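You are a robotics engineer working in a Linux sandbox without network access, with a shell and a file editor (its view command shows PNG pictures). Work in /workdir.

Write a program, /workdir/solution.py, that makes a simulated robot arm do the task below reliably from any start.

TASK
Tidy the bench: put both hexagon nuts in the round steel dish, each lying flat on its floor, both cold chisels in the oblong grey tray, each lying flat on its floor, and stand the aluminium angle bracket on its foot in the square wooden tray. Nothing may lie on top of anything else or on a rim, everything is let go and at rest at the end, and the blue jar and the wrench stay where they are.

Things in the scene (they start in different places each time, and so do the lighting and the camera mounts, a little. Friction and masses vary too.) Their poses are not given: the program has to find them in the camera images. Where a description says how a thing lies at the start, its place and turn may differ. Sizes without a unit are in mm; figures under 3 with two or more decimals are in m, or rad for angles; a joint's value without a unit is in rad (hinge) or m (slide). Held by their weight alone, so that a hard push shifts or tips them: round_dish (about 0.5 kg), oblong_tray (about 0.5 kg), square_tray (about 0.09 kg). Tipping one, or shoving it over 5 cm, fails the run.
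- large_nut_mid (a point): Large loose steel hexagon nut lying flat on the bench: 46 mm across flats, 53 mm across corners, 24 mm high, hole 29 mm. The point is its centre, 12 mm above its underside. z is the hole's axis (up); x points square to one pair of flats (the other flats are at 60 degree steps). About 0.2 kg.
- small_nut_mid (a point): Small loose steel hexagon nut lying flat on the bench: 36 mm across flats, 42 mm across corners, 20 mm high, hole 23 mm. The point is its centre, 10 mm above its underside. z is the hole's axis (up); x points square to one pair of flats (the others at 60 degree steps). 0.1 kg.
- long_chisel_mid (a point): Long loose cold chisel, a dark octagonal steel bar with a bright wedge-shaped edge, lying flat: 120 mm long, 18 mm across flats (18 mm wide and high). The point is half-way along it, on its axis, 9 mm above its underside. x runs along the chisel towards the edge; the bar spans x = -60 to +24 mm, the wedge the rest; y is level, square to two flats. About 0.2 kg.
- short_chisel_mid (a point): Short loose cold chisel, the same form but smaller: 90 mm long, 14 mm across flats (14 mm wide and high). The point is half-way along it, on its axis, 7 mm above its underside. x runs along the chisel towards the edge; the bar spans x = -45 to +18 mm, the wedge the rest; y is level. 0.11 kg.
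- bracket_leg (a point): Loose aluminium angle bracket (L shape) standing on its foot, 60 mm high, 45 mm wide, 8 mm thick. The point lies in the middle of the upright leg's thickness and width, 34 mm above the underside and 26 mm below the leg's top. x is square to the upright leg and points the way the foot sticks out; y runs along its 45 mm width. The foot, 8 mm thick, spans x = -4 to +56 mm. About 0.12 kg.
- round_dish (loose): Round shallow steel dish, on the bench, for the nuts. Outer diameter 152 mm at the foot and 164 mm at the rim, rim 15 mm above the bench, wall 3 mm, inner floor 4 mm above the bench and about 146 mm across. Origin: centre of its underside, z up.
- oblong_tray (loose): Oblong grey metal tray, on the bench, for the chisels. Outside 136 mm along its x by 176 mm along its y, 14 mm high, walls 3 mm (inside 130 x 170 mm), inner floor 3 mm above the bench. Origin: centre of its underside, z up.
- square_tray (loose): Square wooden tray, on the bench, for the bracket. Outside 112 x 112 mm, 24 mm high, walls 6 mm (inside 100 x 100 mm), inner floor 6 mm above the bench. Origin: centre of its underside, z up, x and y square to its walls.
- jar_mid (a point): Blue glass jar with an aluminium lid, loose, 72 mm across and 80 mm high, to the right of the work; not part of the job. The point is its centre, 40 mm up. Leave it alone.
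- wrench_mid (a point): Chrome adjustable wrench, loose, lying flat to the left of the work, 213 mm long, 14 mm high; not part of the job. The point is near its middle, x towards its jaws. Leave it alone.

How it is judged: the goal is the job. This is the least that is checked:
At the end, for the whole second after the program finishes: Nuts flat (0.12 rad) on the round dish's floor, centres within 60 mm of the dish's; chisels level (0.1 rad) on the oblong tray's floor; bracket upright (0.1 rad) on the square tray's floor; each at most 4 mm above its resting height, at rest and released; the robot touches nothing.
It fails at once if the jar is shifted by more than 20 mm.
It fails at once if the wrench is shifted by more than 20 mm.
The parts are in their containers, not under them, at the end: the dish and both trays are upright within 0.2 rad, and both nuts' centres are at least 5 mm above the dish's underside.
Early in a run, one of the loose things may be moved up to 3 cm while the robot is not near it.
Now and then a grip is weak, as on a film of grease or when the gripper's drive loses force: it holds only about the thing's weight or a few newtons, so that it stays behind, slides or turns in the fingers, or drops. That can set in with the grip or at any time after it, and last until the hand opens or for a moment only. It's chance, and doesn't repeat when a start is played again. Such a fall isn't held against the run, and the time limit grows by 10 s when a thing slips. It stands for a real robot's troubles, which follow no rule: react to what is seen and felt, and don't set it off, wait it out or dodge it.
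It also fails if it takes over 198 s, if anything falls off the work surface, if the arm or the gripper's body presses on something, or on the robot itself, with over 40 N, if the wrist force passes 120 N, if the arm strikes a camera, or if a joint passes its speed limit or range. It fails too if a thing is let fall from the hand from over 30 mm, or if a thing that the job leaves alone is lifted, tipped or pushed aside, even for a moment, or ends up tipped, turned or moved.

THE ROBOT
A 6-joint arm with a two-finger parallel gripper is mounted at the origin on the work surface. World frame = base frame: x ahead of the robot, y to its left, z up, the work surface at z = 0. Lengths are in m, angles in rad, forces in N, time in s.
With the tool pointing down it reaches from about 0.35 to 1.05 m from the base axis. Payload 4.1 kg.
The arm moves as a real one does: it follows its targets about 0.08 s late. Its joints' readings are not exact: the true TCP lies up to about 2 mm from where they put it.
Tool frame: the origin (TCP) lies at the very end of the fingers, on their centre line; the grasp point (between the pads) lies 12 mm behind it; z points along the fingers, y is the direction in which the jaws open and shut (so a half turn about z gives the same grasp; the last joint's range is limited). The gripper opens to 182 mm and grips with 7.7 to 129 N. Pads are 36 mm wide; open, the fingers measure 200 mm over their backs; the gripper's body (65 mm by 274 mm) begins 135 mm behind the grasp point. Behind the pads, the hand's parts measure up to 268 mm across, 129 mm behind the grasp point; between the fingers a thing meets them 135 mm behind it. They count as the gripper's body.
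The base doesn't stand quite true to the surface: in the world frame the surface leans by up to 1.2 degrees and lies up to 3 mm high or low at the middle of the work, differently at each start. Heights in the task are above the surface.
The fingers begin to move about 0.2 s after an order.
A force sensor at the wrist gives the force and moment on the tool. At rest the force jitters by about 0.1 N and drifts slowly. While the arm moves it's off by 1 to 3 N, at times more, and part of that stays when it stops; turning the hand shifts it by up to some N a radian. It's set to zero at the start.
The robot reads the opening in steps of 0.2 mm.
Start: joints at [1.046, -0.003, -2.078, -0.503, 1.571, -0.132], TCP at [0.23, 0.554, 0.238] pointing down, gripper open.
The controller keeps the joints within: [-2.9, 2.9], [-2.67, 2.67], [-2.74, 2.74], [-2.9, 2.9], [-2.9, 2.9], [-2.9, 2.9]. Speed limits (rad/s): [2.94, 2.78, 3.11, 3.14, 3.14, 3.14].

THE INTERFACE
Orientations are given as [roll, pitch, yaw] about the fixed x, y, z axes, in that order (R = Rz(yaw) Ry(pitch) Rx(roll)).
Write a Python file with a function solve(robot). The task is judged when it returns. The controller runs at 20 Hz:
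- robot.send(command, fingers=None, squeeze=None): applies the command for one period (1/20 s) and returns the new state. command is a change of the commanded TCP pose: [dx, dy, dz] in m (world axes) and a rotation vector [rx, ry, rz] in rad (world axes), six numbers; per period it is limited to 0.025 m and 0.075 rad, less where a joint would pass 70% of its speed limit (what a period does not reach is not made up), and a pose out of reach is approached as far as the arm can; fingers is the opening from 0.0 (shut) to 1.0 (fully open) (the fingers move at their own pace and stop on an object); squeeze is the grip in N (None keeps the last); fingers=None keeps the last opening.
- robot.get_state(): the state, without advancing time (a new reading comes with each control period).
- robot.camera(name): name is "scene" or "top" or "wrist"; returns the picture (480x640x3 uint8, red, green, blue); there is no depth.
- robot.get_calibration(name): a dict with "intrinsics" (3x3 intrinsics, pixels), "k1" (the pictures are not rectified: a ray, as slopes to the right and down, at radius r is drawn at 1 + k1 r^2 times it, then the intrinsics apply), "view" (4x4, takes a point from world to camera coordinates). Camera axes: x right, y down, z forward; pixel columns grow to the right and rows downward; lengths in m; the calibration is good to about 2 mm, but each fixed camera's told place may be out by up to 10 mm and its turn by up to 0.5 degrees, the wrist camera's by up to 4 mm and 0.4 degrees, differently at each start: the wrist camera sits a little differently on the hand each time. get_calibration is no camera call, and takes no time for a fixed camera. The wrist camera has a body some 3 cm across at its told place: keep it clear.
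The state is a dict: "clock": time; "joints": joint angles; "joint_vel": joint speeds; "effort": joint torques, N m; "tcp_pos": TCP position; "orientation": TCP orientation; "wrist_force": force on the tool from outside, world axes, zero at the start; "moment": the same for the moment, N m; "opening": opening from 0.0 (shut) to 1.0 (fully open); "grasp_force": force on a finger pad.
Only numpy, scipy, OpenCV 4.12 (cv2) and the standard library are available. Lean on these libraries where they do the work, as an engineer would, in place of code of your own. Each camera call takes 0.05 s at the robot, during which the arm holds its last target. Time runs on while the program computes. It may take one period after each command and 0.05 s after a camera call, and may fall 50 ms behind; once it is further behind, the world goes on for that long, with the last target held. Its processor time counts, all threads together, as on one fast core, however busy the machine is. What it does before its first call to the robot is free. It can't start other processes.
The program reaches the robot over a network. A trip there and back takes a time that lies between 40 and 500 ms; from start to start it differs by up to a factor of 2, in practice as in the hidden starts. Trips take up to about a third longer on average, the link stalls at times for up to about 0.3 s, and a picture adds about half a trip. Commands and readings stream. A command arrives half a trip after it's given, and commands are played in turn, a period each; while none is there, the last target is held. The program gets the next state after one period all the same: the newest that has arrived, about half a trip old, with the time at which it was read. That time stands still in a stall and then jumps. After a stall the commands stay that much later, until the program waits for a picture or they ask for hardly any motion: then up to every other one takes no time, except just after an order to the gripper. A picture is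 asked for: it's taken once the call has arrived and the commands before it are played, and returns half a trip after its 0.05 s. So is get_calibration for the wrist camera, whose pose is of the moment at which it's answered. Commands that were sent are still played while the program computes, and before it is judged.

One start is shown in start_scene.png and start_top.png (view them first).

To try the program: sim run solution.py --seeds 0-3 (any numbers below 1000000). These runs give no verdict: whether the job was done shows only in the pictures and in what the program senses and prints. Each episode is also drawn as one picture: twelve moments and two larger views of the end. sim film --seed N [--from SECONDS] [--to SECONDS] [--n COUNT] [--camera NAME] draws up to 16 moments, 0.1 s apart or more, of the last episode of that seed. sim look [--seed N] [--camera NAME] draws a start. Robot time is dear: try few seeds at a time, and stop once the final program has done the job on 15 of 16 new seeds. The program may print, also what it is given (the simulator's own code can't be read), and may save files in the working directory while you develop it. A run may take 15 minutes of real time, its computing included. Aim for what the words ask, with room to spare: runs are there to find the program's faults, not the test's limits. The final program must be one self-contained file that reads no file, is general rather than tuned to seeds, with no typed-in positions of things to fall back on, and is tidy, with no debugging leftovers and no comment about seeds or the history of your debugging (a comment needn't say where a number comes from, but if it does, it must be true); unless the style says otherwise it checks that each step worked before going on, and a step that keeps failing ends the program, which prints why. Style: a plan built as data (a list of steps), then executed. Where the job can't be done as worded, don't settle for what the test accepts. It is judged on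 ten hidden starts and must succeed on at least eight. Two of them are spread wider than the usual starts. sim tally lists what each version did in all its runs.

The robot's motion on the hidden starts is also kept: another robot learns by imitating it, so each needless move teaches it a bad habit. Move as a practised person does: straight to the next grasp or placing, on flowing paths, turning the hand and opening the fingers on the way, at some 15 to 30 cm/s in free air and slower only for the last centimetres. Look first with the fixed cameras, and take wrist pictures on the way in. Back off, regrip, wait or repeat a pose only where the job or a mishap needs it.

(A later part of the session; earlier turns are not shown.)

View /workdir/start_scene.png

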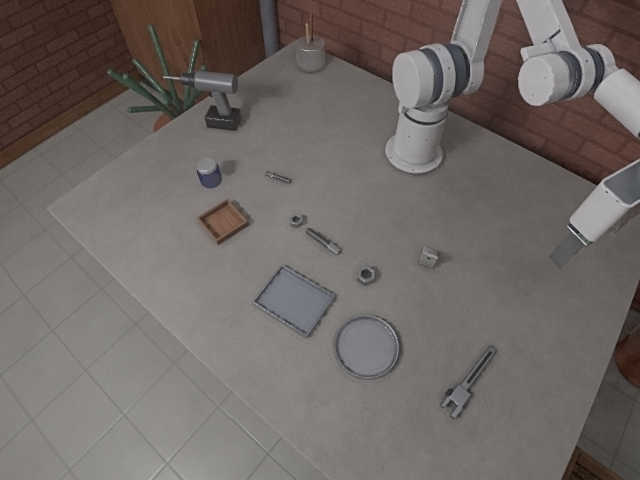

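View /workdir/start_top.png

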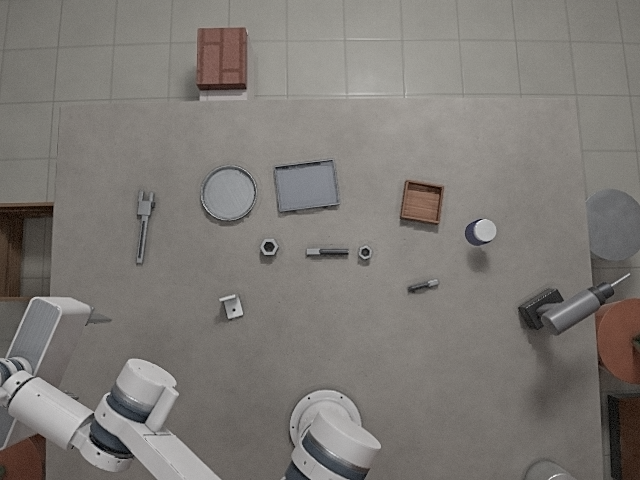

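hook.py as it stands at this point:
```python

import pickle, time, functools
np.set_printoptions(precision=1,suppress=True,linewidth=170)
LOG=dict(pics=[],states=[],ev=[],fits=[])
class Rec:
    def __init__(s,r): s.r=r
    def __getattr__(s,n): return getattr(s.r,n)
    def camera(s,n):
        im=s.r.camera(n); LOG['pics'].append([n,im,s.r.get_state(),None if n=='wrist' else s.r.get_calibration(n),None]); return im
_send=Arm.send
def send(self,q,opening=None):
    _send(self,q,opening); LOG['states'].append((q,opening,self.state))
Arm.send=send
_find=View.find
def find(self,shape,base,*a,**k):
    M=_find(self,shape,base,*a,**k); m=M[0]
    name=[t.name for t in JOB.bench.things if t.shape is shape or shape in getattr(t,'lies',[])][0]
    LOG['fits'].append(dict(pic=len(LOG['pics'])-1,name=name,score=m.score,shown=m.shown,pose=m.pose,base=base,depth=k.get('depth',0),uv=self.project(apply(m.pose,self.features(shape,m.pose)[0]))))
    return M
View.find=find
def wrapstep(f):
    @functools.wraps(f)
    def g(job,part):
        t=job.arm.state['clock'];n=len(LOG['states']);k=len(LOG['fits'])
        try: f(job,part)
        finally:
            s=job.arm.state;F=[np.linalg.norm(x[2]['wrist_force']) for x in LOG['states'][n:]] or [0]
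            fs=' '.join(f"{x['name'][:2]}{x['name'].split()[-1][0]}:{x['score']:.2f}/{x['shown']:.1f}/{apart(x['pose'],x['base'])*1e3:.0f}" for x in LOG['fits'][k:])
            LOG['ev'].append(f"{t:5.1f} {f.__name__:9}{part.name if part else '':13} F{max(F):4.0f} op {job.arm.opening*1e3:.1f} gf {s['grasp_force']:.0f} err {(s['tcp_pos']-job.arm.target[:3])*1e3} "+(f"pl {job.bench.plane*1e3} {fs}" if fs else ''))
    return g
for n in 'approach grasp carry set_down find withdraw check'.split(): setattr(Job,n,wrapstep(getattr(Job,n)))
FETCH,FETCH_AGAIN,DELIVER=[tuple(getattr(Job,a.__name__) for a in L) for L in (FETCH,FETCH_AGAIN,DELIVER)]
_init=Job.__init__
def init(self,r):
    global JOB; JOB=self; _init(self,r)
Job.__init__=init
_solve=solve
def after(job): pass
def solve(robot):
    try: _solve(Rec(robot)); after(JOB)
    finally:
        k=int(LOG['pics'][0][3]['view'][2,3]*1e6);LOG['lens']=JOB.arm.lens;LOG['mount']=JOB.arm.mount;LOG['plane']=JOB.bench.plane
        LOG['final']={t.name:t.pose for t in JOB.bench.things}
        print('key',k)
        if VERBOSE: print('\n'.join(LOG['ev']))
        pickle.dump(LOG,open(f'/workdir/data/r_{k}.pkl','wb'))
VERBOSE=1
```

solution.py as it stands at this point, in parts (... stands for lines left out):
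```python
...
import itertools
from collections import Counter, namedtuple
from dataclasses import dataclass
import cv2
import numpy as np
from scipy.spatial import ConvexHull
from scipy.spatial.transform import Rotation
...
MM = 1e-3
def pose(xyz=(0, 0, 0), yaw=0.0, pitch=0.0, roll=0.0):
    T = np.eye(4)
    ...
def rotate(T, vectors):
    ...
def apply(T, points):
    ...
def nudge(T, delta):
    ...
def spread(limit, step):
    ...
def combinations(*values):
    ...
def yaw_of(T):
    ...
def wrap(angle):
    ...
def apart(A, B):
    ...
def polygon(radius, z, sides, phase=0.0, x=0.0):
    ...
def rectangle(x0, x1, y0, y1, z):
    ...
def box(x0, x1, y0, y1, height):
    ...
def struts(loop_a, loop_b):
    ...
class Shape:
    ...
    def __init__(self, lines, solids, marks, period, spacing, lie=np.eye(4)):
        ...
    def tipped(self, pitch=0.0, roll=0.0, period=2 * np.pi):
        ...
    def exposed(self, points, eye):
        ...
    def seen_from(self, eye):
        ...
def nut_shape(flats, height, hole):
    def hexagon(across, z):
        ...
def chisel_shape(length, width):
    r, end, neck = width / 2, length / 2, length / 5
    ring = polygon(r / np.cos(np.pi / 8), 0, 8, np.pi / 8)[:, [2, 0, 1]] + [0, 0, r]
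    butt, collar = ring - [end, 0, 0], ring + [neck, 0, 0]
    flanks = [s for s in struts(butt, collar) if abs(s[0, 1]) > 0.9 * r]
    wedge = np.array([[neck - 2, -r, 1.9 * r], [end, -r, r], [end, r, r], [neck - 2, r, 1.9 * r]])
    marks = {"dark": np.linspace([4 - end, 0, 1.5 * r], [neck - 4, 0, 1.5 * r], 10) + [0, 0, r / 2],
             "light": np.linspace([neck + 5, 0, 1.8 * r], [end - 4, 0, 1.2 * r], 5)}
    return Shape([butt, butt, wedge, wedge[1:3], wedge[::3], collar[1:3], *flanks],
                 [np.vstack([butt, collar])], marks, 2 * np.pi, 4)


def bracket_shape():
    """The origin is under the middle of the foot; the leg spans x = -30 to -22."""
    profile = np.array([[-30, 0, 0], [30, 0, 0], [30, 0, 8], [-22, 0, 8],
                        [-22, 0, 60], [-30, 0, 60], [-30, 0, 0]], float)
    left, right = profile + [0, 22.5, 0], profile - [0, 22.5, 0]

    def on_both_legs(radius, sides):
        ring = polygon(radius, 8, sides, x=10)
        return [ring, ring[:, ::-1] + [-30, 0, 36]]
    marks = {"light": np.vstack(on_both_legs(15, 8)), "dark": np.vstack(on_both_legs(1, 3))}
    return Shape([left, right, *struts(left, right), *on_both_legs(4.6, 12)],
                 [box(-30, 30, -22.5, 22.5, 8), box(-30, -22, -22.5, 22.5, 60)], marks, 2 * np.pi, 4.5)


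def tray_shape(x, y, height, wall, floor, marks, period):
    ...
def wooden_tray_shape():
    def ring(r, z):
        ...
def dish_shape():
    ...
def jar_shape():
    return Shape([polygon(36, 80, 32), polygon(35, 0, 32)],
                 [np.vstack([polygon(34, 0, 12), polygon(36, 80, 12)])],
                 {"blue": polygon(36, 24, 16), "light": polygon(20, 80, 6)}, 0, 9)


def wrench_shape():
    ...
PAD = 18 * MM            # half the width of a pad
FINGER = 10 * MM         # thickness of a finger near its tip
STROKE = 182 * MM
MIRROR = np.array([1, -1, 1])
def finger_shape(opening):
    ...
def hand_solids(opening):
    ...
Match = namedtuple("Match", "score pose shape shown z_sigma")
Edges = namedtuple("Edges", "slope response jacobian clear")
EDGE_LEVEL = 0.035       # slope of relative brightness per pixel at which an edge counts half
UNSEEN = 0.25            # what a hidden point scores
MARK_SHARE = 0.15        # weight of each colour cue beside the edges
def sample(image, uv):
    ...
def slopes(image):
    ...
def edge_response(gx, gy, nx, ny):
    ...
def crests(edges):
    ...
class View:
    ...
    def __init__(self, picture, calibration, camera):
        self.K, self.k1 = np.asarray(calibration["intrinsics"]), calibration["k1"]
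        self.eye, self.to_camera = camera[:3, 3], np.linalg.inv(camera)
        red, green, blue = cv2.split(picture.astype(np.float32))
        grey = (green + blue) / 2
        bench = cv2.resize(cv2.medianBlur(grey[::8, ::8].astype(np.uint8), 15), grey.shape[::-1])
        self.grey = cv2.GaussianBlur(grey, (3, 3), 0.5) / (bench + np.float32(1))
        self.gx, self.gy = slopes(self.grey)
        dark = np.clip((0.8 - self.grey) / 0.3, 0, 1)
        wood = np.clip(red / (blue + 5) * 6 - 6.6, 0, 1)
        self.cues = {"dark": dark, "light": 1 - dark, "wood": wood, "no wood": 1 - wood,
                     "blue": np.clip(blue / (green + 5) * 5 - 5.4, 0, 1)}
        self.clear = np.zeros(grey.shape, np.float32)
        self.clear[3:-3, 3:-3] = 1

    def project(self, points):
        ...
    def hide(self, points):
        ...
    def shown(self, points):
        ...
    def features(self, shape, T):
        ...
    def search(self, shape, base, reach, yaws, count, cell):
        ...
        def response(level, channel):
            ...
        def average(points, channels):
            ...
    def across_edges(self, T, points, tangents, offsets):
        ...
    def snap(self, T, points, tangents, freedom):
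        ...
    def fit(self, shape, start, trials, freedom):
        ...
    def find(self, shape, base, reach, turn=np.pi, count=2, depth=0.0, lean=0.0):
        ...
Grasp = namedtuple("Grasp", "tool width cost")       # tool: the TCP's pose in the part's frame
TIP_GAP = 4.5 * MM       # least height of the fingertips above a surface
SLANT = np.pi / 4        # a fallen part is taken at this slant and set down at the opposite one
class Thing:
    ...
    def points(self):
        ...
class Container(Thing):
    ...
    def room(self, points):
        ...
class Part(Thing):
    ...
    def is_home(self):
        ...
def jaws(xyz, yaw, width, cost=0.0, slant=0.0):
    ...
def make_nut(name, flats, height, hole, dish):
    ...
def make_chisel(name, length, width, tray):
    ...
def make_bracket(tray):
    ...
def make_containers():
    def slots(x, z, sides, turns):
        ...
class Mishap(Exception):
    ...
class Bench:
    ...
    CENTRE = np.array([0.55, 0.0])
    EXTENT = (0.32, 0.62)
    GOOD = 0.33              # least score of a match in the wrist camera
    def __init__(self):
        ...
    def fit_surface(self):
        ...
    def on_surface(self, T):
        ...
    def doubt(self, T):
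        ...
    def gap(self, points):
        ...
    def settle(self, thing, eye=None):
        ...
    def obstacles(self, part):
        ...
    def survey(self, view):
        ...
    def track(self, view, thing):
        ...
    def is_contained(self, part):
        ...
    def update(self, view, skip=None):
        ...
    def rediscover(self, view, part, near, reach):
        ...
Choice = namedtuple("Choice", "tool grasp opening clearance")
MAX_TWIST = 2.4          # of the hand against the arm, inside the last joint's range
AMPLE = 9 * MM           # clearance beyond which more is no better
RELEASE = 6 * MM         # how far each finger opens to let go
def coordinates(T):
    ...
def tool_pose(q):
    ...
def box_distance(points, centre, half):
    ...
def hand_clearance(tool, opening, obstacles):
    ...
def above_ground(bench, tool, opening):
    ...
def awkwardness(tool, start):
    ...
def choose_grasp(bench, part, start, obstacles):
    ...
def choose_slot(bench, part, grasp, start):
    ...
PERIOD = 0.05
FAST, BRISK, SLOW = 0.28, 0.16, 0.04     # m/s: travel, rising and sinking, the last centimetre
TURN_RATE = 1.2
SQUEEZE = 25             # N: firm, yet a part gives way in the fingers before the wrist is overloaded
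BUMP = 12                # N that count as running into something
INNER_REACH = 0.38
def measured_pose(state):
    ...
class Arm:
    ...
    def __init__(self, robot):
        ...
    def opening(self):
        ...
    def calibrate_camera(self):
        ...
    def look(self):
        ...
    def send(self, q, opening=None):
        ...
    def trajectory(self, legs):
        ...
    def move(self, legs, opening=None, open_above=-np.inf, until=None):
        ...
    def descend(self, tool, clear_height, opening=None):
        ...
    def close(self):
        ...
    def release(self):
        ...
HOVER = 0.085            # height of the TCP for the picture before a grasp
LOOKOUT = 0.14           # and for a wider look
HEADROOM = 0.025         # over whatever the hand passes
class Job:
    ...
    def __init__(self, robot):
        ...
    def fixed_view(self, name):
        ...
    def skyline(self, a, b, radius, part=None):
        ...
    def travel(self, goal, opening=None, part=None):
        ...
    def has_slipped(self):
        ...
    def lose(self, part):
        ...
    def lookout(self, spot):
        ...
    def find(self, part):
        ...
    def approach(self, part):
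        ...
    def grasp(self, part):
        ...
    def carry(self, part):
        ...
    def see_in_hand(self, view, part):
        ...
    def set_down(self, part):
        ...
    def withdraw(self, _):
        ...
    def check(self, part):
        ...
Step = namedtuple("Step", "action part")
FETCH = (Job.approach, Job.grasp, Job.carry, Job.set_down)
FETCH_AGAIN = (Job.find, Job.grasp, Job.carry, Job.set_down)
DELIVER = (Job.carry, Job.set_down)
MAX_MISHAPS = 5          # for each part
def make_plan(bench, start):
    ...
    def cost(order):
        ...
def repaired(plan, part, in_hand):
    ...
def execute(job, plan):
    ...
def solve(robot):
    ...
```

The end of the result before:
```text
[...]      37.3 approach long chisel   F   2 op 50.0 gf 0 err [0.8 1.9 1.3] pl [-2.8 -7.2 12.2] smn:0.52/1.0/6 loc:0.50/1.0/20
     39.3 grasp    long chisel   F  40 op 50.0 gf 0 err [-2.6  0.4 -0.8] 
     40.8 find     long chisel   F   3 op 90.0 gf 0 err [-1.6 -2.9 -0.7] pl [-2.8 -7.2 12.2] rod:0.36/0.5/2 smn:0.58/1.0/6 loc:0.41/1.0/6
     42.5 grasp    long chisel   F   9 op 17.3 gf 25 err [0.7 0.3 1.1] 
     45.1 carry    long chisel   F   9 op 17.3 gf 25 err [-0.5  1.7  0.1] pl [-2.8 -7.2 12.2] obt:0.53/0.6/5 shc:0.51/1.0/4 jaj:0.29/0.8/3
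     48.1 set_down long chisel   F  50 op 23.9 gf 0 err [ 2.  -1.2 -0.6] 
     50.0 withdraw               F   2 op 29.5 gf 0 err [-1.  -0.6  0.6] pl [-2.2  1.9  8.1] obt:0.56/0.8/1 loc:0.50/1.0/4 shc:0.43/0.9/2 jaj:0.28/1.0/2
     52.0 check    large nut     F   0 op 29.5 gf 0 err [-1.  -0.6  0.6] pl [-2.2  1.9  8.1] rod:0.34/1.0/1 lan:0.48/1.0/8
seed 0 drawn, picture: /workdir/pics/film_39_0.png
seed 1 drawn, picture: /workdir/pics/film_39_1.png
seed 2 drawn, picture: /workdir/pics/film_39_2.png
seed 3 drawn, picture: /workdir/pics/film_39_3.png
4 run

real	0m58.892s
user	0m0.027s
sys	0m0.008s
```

```bash
cd /workdir; cat > show.py <<'E'
import pickle,sys,cv2,numpy as np
L=pickle.load(open(f'data/r_{sys.argv[1]}.pkl','rb'));I=[]
ids=[int(a) for a in sys.argv[2:]] or range(2,min(14,len(L['pics'])));n=2 if len(ids)<=6 else 3;s=3/n
for i in ids:
    o=cv2.resize(L['pics'][i][1][:370,:,::-1],None,fx=s,fy=s)
    for f in L['fits']:
        if f['pic']==i:
            for u in (f['uv']+.5)*s-.5: cv2.circle(o,tuple(int(x) for x in u.round()),int(s>1),(0,255,0) if f['score']>.33 else (0,0,255),-1)
    cv2.putText(o,f"{i} {L['pics'][i][2]['clock']:.1f}",(5,20),0,.7,(0,255,255),2);I.append(o)
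while len(I)%n:I.append(I[0]*0)
cv2.imwrite('m.png',np.vstack([np.hstack(I[i:i+n]) for i in range(0,len(I),n)]))
E
python3 show.py 1295142
python3 - <<'E'
import pickle,numpy as np
for k,pl in {1256977:[-1.497,1.215,14.039],1260841:[-1.613,-19.482,-1.772],1295142:[-1.913,16.634,5.627]}.items():
  L=pickle.load(open(f'data/r_{k}.pkl','rb'))
  for f in L['fits']:
    p=f['pose'][:3,3]
    if f['depth'] and f['shown']>.7: print(k,f['pic'],f['name'],p[:2].round(2),round(f['score'],2),round(f['shown'],2),round(p[2]*1e3-np.dot(pl,[1,p[0]-.55,p[1]]),1))
E
```

View /workdir/m.png

```text
1256977 2 bracket [0.46 0.25] 0.48 0.95 -1.5
1256977 3 square tray [ 0.61 -0.39] 0.56 0.75 -0.1
1256977 4 square tray [ 0.61 -0.39] 0.51 1.0 -1.0
1256977 4 small nut [ 0.42 -0.15] 0.54 1.0 -4.4
1256977 5 oblong tray [ 0.62 -0.08] 0.5 0.71 0.1
1256977 5 large nut [ 0.43 -0.06] 0.58 1.0 -1.8
1256977 6 oblong tray [ 0.61 -0.09] 0.55 0.96 -0.5
1256977 6 large nut [ 0.43 -0.06] 0.62 1.0 2.3
1256977 7 round dish [0.61 0.3 ] 0.37 0.75 1.2
1256977 9 small nut [ 0.43 -0.15] 0.56 1.0 0.8
1256977 10 oblong tray [ 0.61 -0.09] 0.59 1.0 -2.2
1256977 10 small nut [ 0.42 -0.15] 0.55 1.0 3.0
1256977 12 round dish [0.61 0.3 ] 0.37 0.76 -5.9
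1260841 2 square tray [0.64 0.28] 0.61 1.0 1.1
1260841 2 small nut [0.45 0.38] 0.59 1.0 -0.7
1260841 2 bracket [0.54 0.18] 0.51 1.0 -4.9
1260841 3 square tray [0.64 0.29] 0.55 0.72 0.6
1260841 4 small nut [0.45 0.38] 0.63 1.0 1.9
1260841 5 round dish [ 0.71 -0.07] 0.42 0.78 0.7
1260841 6 round dish [ 0.71 -0.07] 0.43 1.0 -0.3
1260841 7 oblong tray [ 0.65 -0.29] 0.55 0.81 0.1
1260841 7 large nut [ 0.5  -0.32] 0.55 1.0 2.6
1260841 8 large nut [ 0.5  -0.31] 0.59 1.0 -0.8
1260841 9 large nut [ 0.5  -0.32] 0.54 1.0 3.9
1260841 10 oblong tray [ 0.65 -0.29] 0.58 1.0 0.4
1260841 10 large nut [ 0.5  -0.32] 0.53 1.0 4.7
1260841 12 round dish [ 0.71 -0.07] 0.53 0.73 0.5
1295142 2 square tray [0.58 0.28] 0.65 1.0 -0.5
1295142 2 bracket [0.45 0.41] 0.5 1.0 -5.8
1295142 3 round dish [0.56 0.11] 0.35 0.76 1.8
1295142 3 square tray [0.58 0.28] 0.55 0.77 -0.8
1295142 4 square tray [0.58 0.28] 0.55 1.0 1.4
1295142 6 oblong tray [ 0.59 -0.41] 0.61 1.0 -7.0
1295142 6 small nut [ 0.45 -0.29] 0.61 1.0 1.1
1295142 7 large nut [ 0.47 -0.08] 0.55 1.0 0.9
1295142 8 large nut [ 0.47 -0.09] 0.59 1.0 0.0
1295142 9 round dish [0.56 0.11] 0.38 0.76 -0.4
1295142 13 oblong tray [ 0.58 -0.41] 0.56 0.77 -1.0
```

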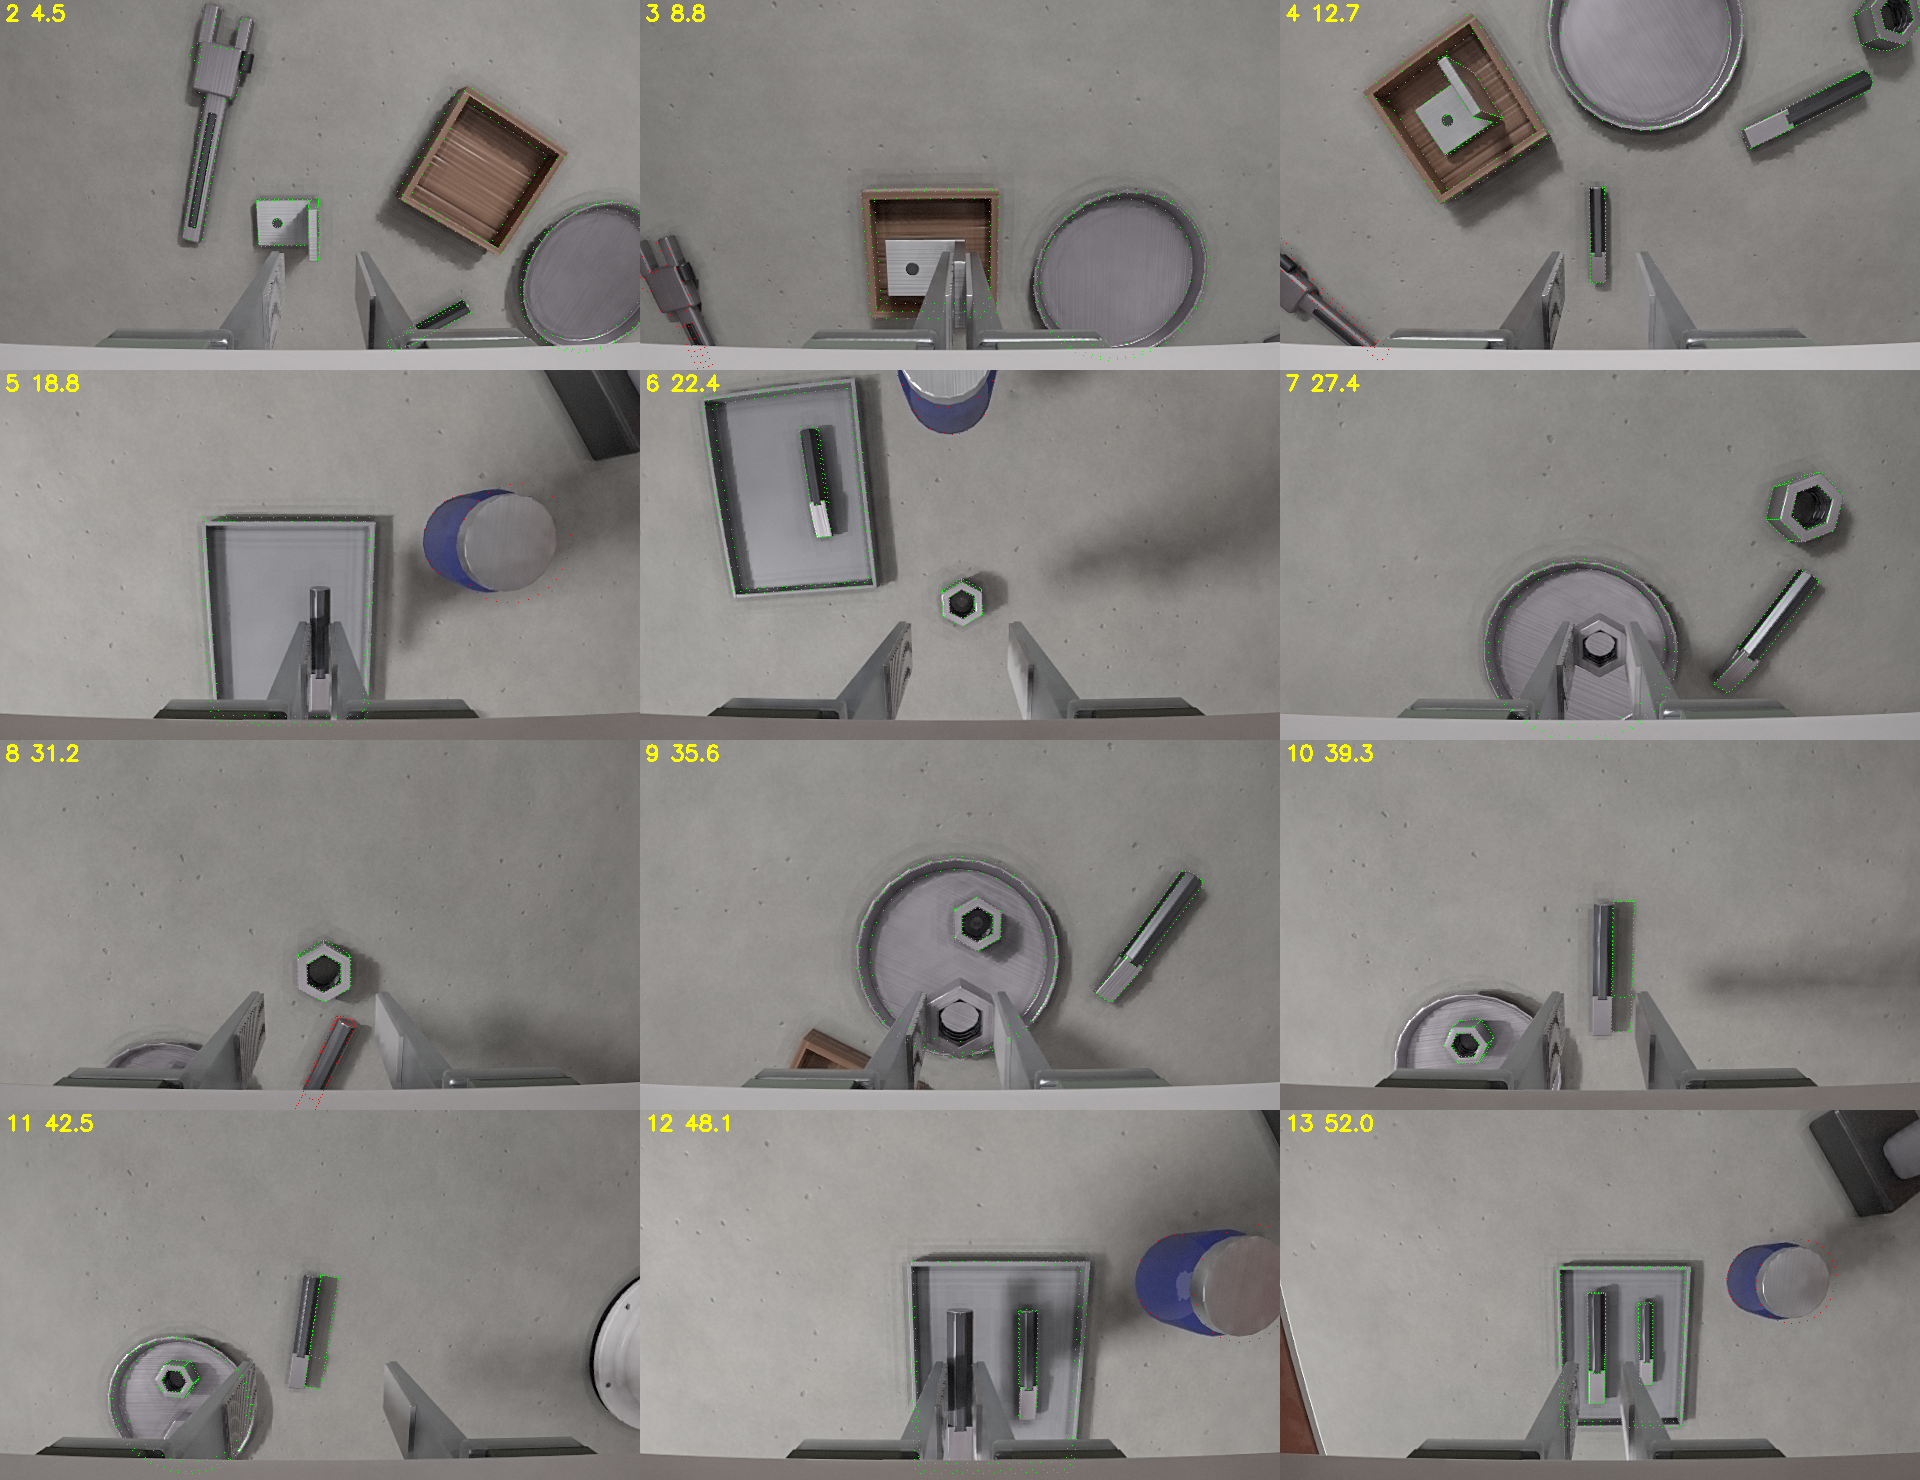

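```bash
cd /workdir; cat solution.py > dev2.py; cat >> dev2.py <<'E'
import pickle
def solve(robot):
    arm=Arm(robot);R=[];H=np.hanning
    P=lambda x,y,z,a:pose([x,y,z],a,0,np.pi)
    arm.move([(P(.62,.25,.13,0),FAST)])
    W={'h12':H(14),'h20':H(22),'b14*5':np.r_[0,np.convolve(np.ones(14),np.ones(5)),0]}
    for name,w in W.items():
        np.hanning=lambda n:w
        for p in (P(.45,-.05,.13,-.5),P(.65,-.2,.13,.5),P(.62,.25,.13,0)):
            L=[];arm.move([(p,FAST)],until=lambda:L.append((arm.target,arm.state)));n=len(L)
            for i in range(32): arm.send(arm.target);L.append((arm.target,arm.state))
            R.append((name,n,L))
    pickle.dump(R,open('/workdir/data/dyn.pkl','wb'))
E
sim run dev2.py --seeds 1; python3 - <<'E'
import pickle,numpy as np,cv2
R=pickle.load(open('data/dyn.pkl','rb'));I=[]
for name,n,L in R:
    im=np.full((400,630,3),255,np.uint8);t=np.array([s['clock'] for q,s in L]);t0=t[n-1];e=(np.array([s['tcp_pos'] for q,s in L])-L[-1][0][:3])*1e3
    for m in range(-10,11,2):cv2.line(im,(0,200+20*m),(630,200+20*m),(220,220,220) if m else (0,0,0))
    for m in range(0,630,60):cv2.line(im,(m,0),(m,400),(220,220,220) if m!=120 else (0,0,0))
    for j,c in enumerate([(0,0,255),(0,160,0),(255,0,0)]): cv2.polylines(im,[np.c_[120+(t-t0)*300,200-20*e[:,j]].astype(np.int32)],0,c,2)
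    cv2.putText(im,name,(500,30),0,1,(0,0,0));I.append(im)
cv2.imwrite('m2.png',np.vstack([np.hstack(I[i:i+3]) for i in (0,3,6)]))
L=pickle.load(open('data/r_1260841.pkl','rb'));T=np.array([s[2]['clock'] for s in L['states']])
for p in L['pics'][2:9]:
    i=np.searchsorted(T,p[2]['clock']-.01);print(T[i-1],p[2]['clock'],T[i:i+3])
E
```

View /workdir/m2.png

```text
seed 1: ran (36.72 s)
  peaks (forces smoothed over 0.04 s; joint_speed as a share of its limit): {'wrist_N': 2.33, 'joint_speed': 0.4}
seed 1 drawn, picture: /workdir/pics/film_40_1.png
1 run
4.325 4.7917 [4.9583 5.0333 5.0833]
8.4583 8.9333 [9.0667 9.1083 9.15  ]
12.3 12.7583 [12.9083 12.95   13.    ]
17.6 18.0667 [18.2083 18.2583 18.2917]
21.7 22.1583 [22.35   22.3917 22.4333]
26.0333 26.525 [26.6417 26.6917 26.7417]
30.2333 30.725 [30.8333 30.8917 30.9417]
```

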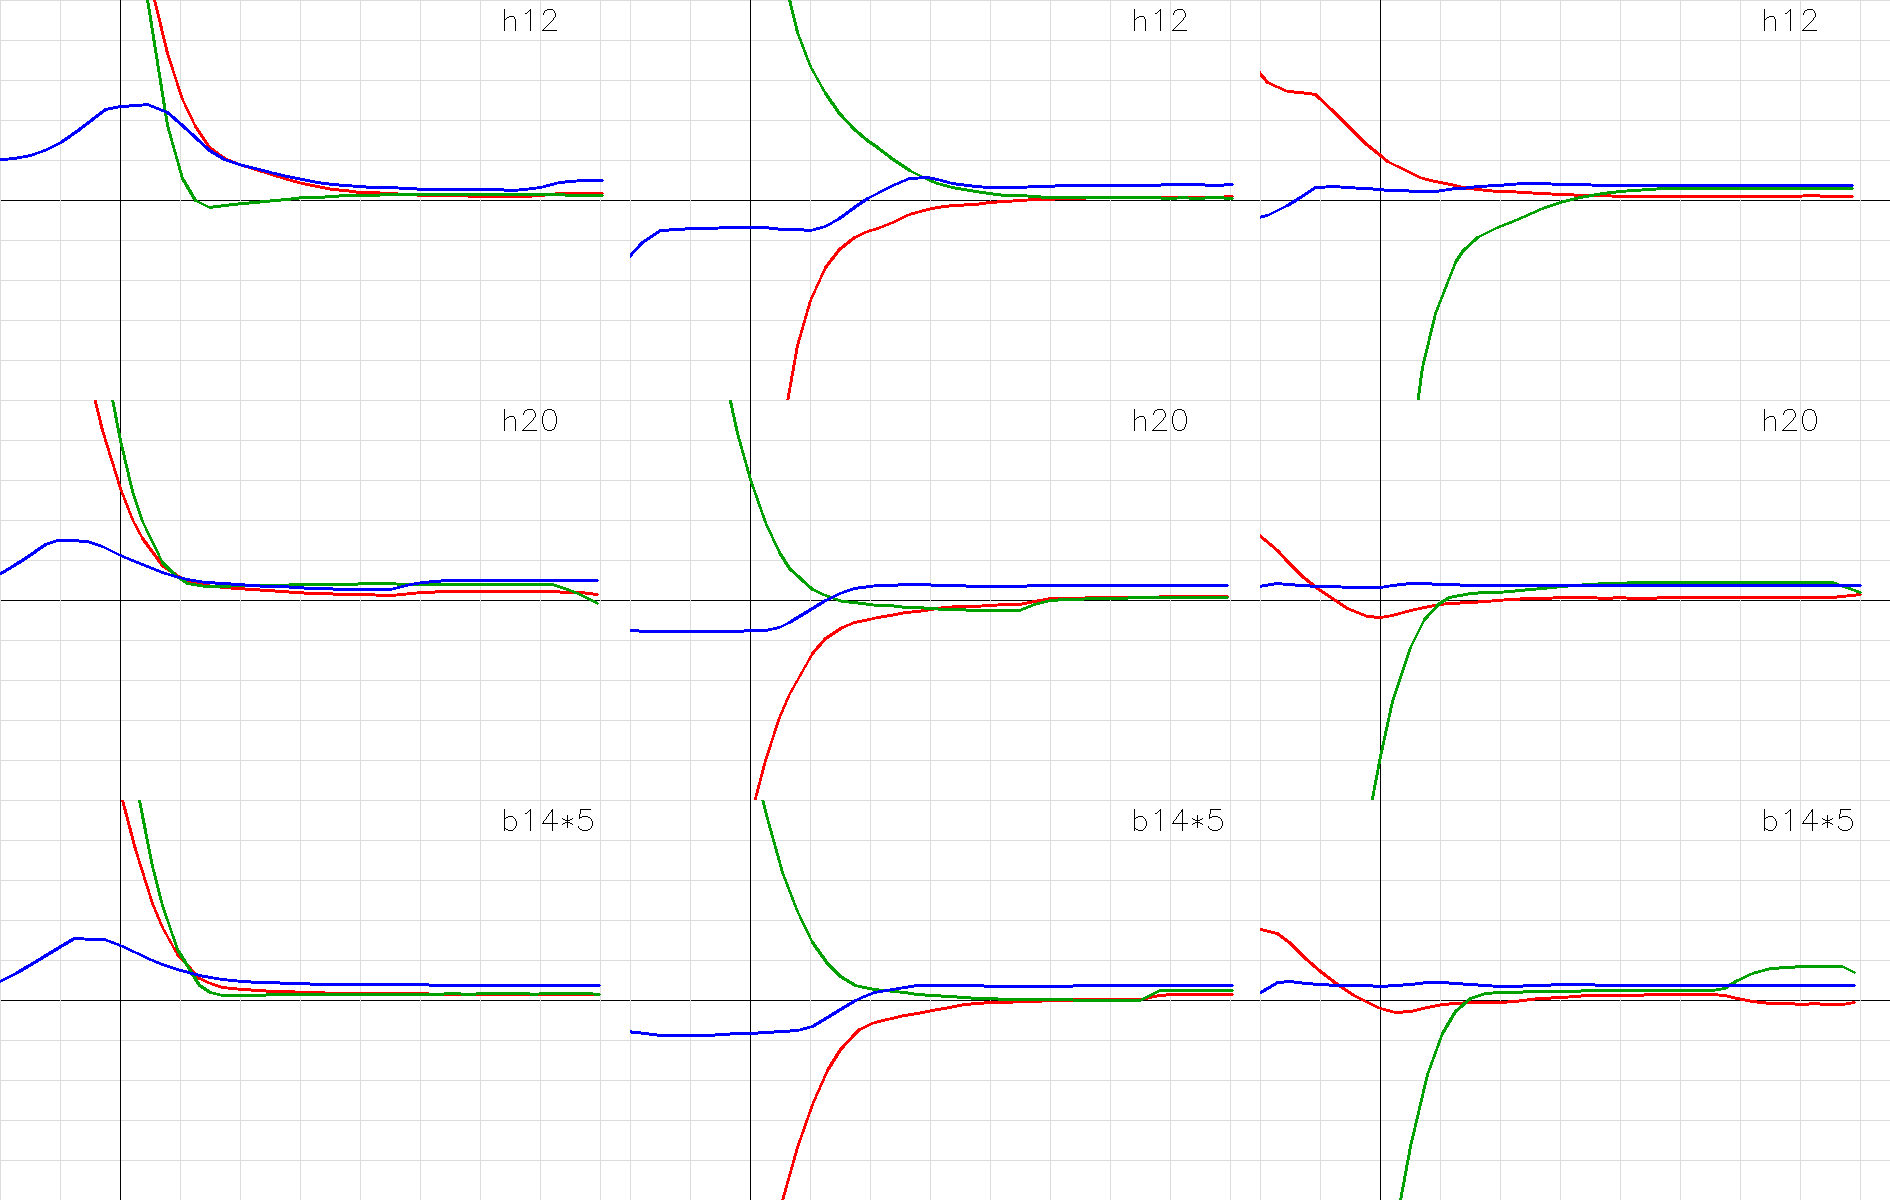

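```bash
cd /workdir; cat > ed.py <<'E'
def edit(*pairs,f='solution.py'):
    s=open(f).read()
    for a,b in pairs:
        if isinstance(a,tuple):
            i=s.index(a[0]);j=s.index(a[1],i);s=s[:i]+b+s[j:]
        else:
            assert s.count(a)==1,(s.count(a),a);s=s.replace(a,b)
    open(f,'w').write(s)
E
cat > t8.py <<'E'
from solution import *
import pickle,glob
B=Bench();I=[]
for f in sorted(glob.glob('data/r_*')):
  L=pickle.load(open(f,'rb'))
  for x in L['fits']:
    n,im,s,c,_=L['pics'][x['pic']]
    if 'chisel' in x['name'] and n=='wrist' and x['shown']>.65:
      sh=[t for t in B.things if t.name==x['name']][0].shape;T=measured_pose(s);v=View(im,L['lens'],T@L['mount'])
      for b in hand_solids(s['opening']*STROKE): v.hide(apply(T,b))
      M=v.find(sh,x['base'],.03,.45,6);m=M[0];sec=[k.score for k in M if abs((np.linalg.inv(m.pose)@k.pose)[1,3])>.004]+[0]
      c=v.project(m.pose[:3,3]);o=cv2.resize(cv2.getRectSubPix(im[...,::-1].copy(),(160,160),tuple(c)),None,fx=1.5,fy=1.5)
      for u in (v.project(apply(m.pose,v.features(sh,m.pose)[0]))-c+80)*1.5: cv2.circle(o,tuple(int(a) for a in u),0,(0,255,0))
      cv2.putText(o,f'{m.score:.2f}/{max(sec):.2f}',(3,15),0,.55,(0,255,255));I.append(o)
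I=I[-56:]
while len(I)%8:I.append(I[0]*0)
cv2.imwrite('m.png',np.vstack([np.hstack(I[i:i+8]) for i in range(0,len(I),8)]))
E
python3 - <<'E'
from ed import edit
edit((("    flanks = [s for","def bracket_shape"),'''    wedge = np.array([[neck - 2, -r, 1.9 * r], [end, -r, r], [end, r, r], [neck - 2, r, 1.9 * r]])
    ends = [butt, butt, wedge[1:3], wedge[::3], wedge[::3], collar[1:3]]        # short, so they count double
    bar = [np.linspace([4 - end, y * r, z * r], [neck - 5, y * r, z * r], 6)
           for y, z in ((-0.71, 1.71), (0, 2), (0.71, 1.71))]
    blade = [np.linspace([neck + 3, y * r, 1.8 * r], [end - 4, y * r, 1.1 * r], 4) for y in (-0.6, 0.6)]
    marks = {"dark": np.vstack(bar), "bright": np.vstack(blade)}
    return Shape([wedge, *ends, *struts(butt, collar)], [np.vstack([butt, collar])], marks, 2 * np.pi, 4.5)


'''),
('"light": 1 - dark, "wood": wood, "no wood": 1 - wood,\n','"light": 1 - dark, "bright": np.clip((self.grey - 0.65) / 0.3, 0, 1),\n                     "wood": wood, "no wood": 1 - wood,\n'),
("[polygon(36, 80, 32), polygon(35, 0, 32)]","[polygon(32, 80, 32), polygon(36, 0, 32), polygon(36, 58, 16)]"),
("polygon(34, 0, 12), polygon(36, 80, 12)","polygon(35, 0, 12), polygon(35, 58, 12), polygon(32, 80, 12)"))
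E
OMP_NUM_THREADS=1 python3 t8.py
```

View /workdir/m.png

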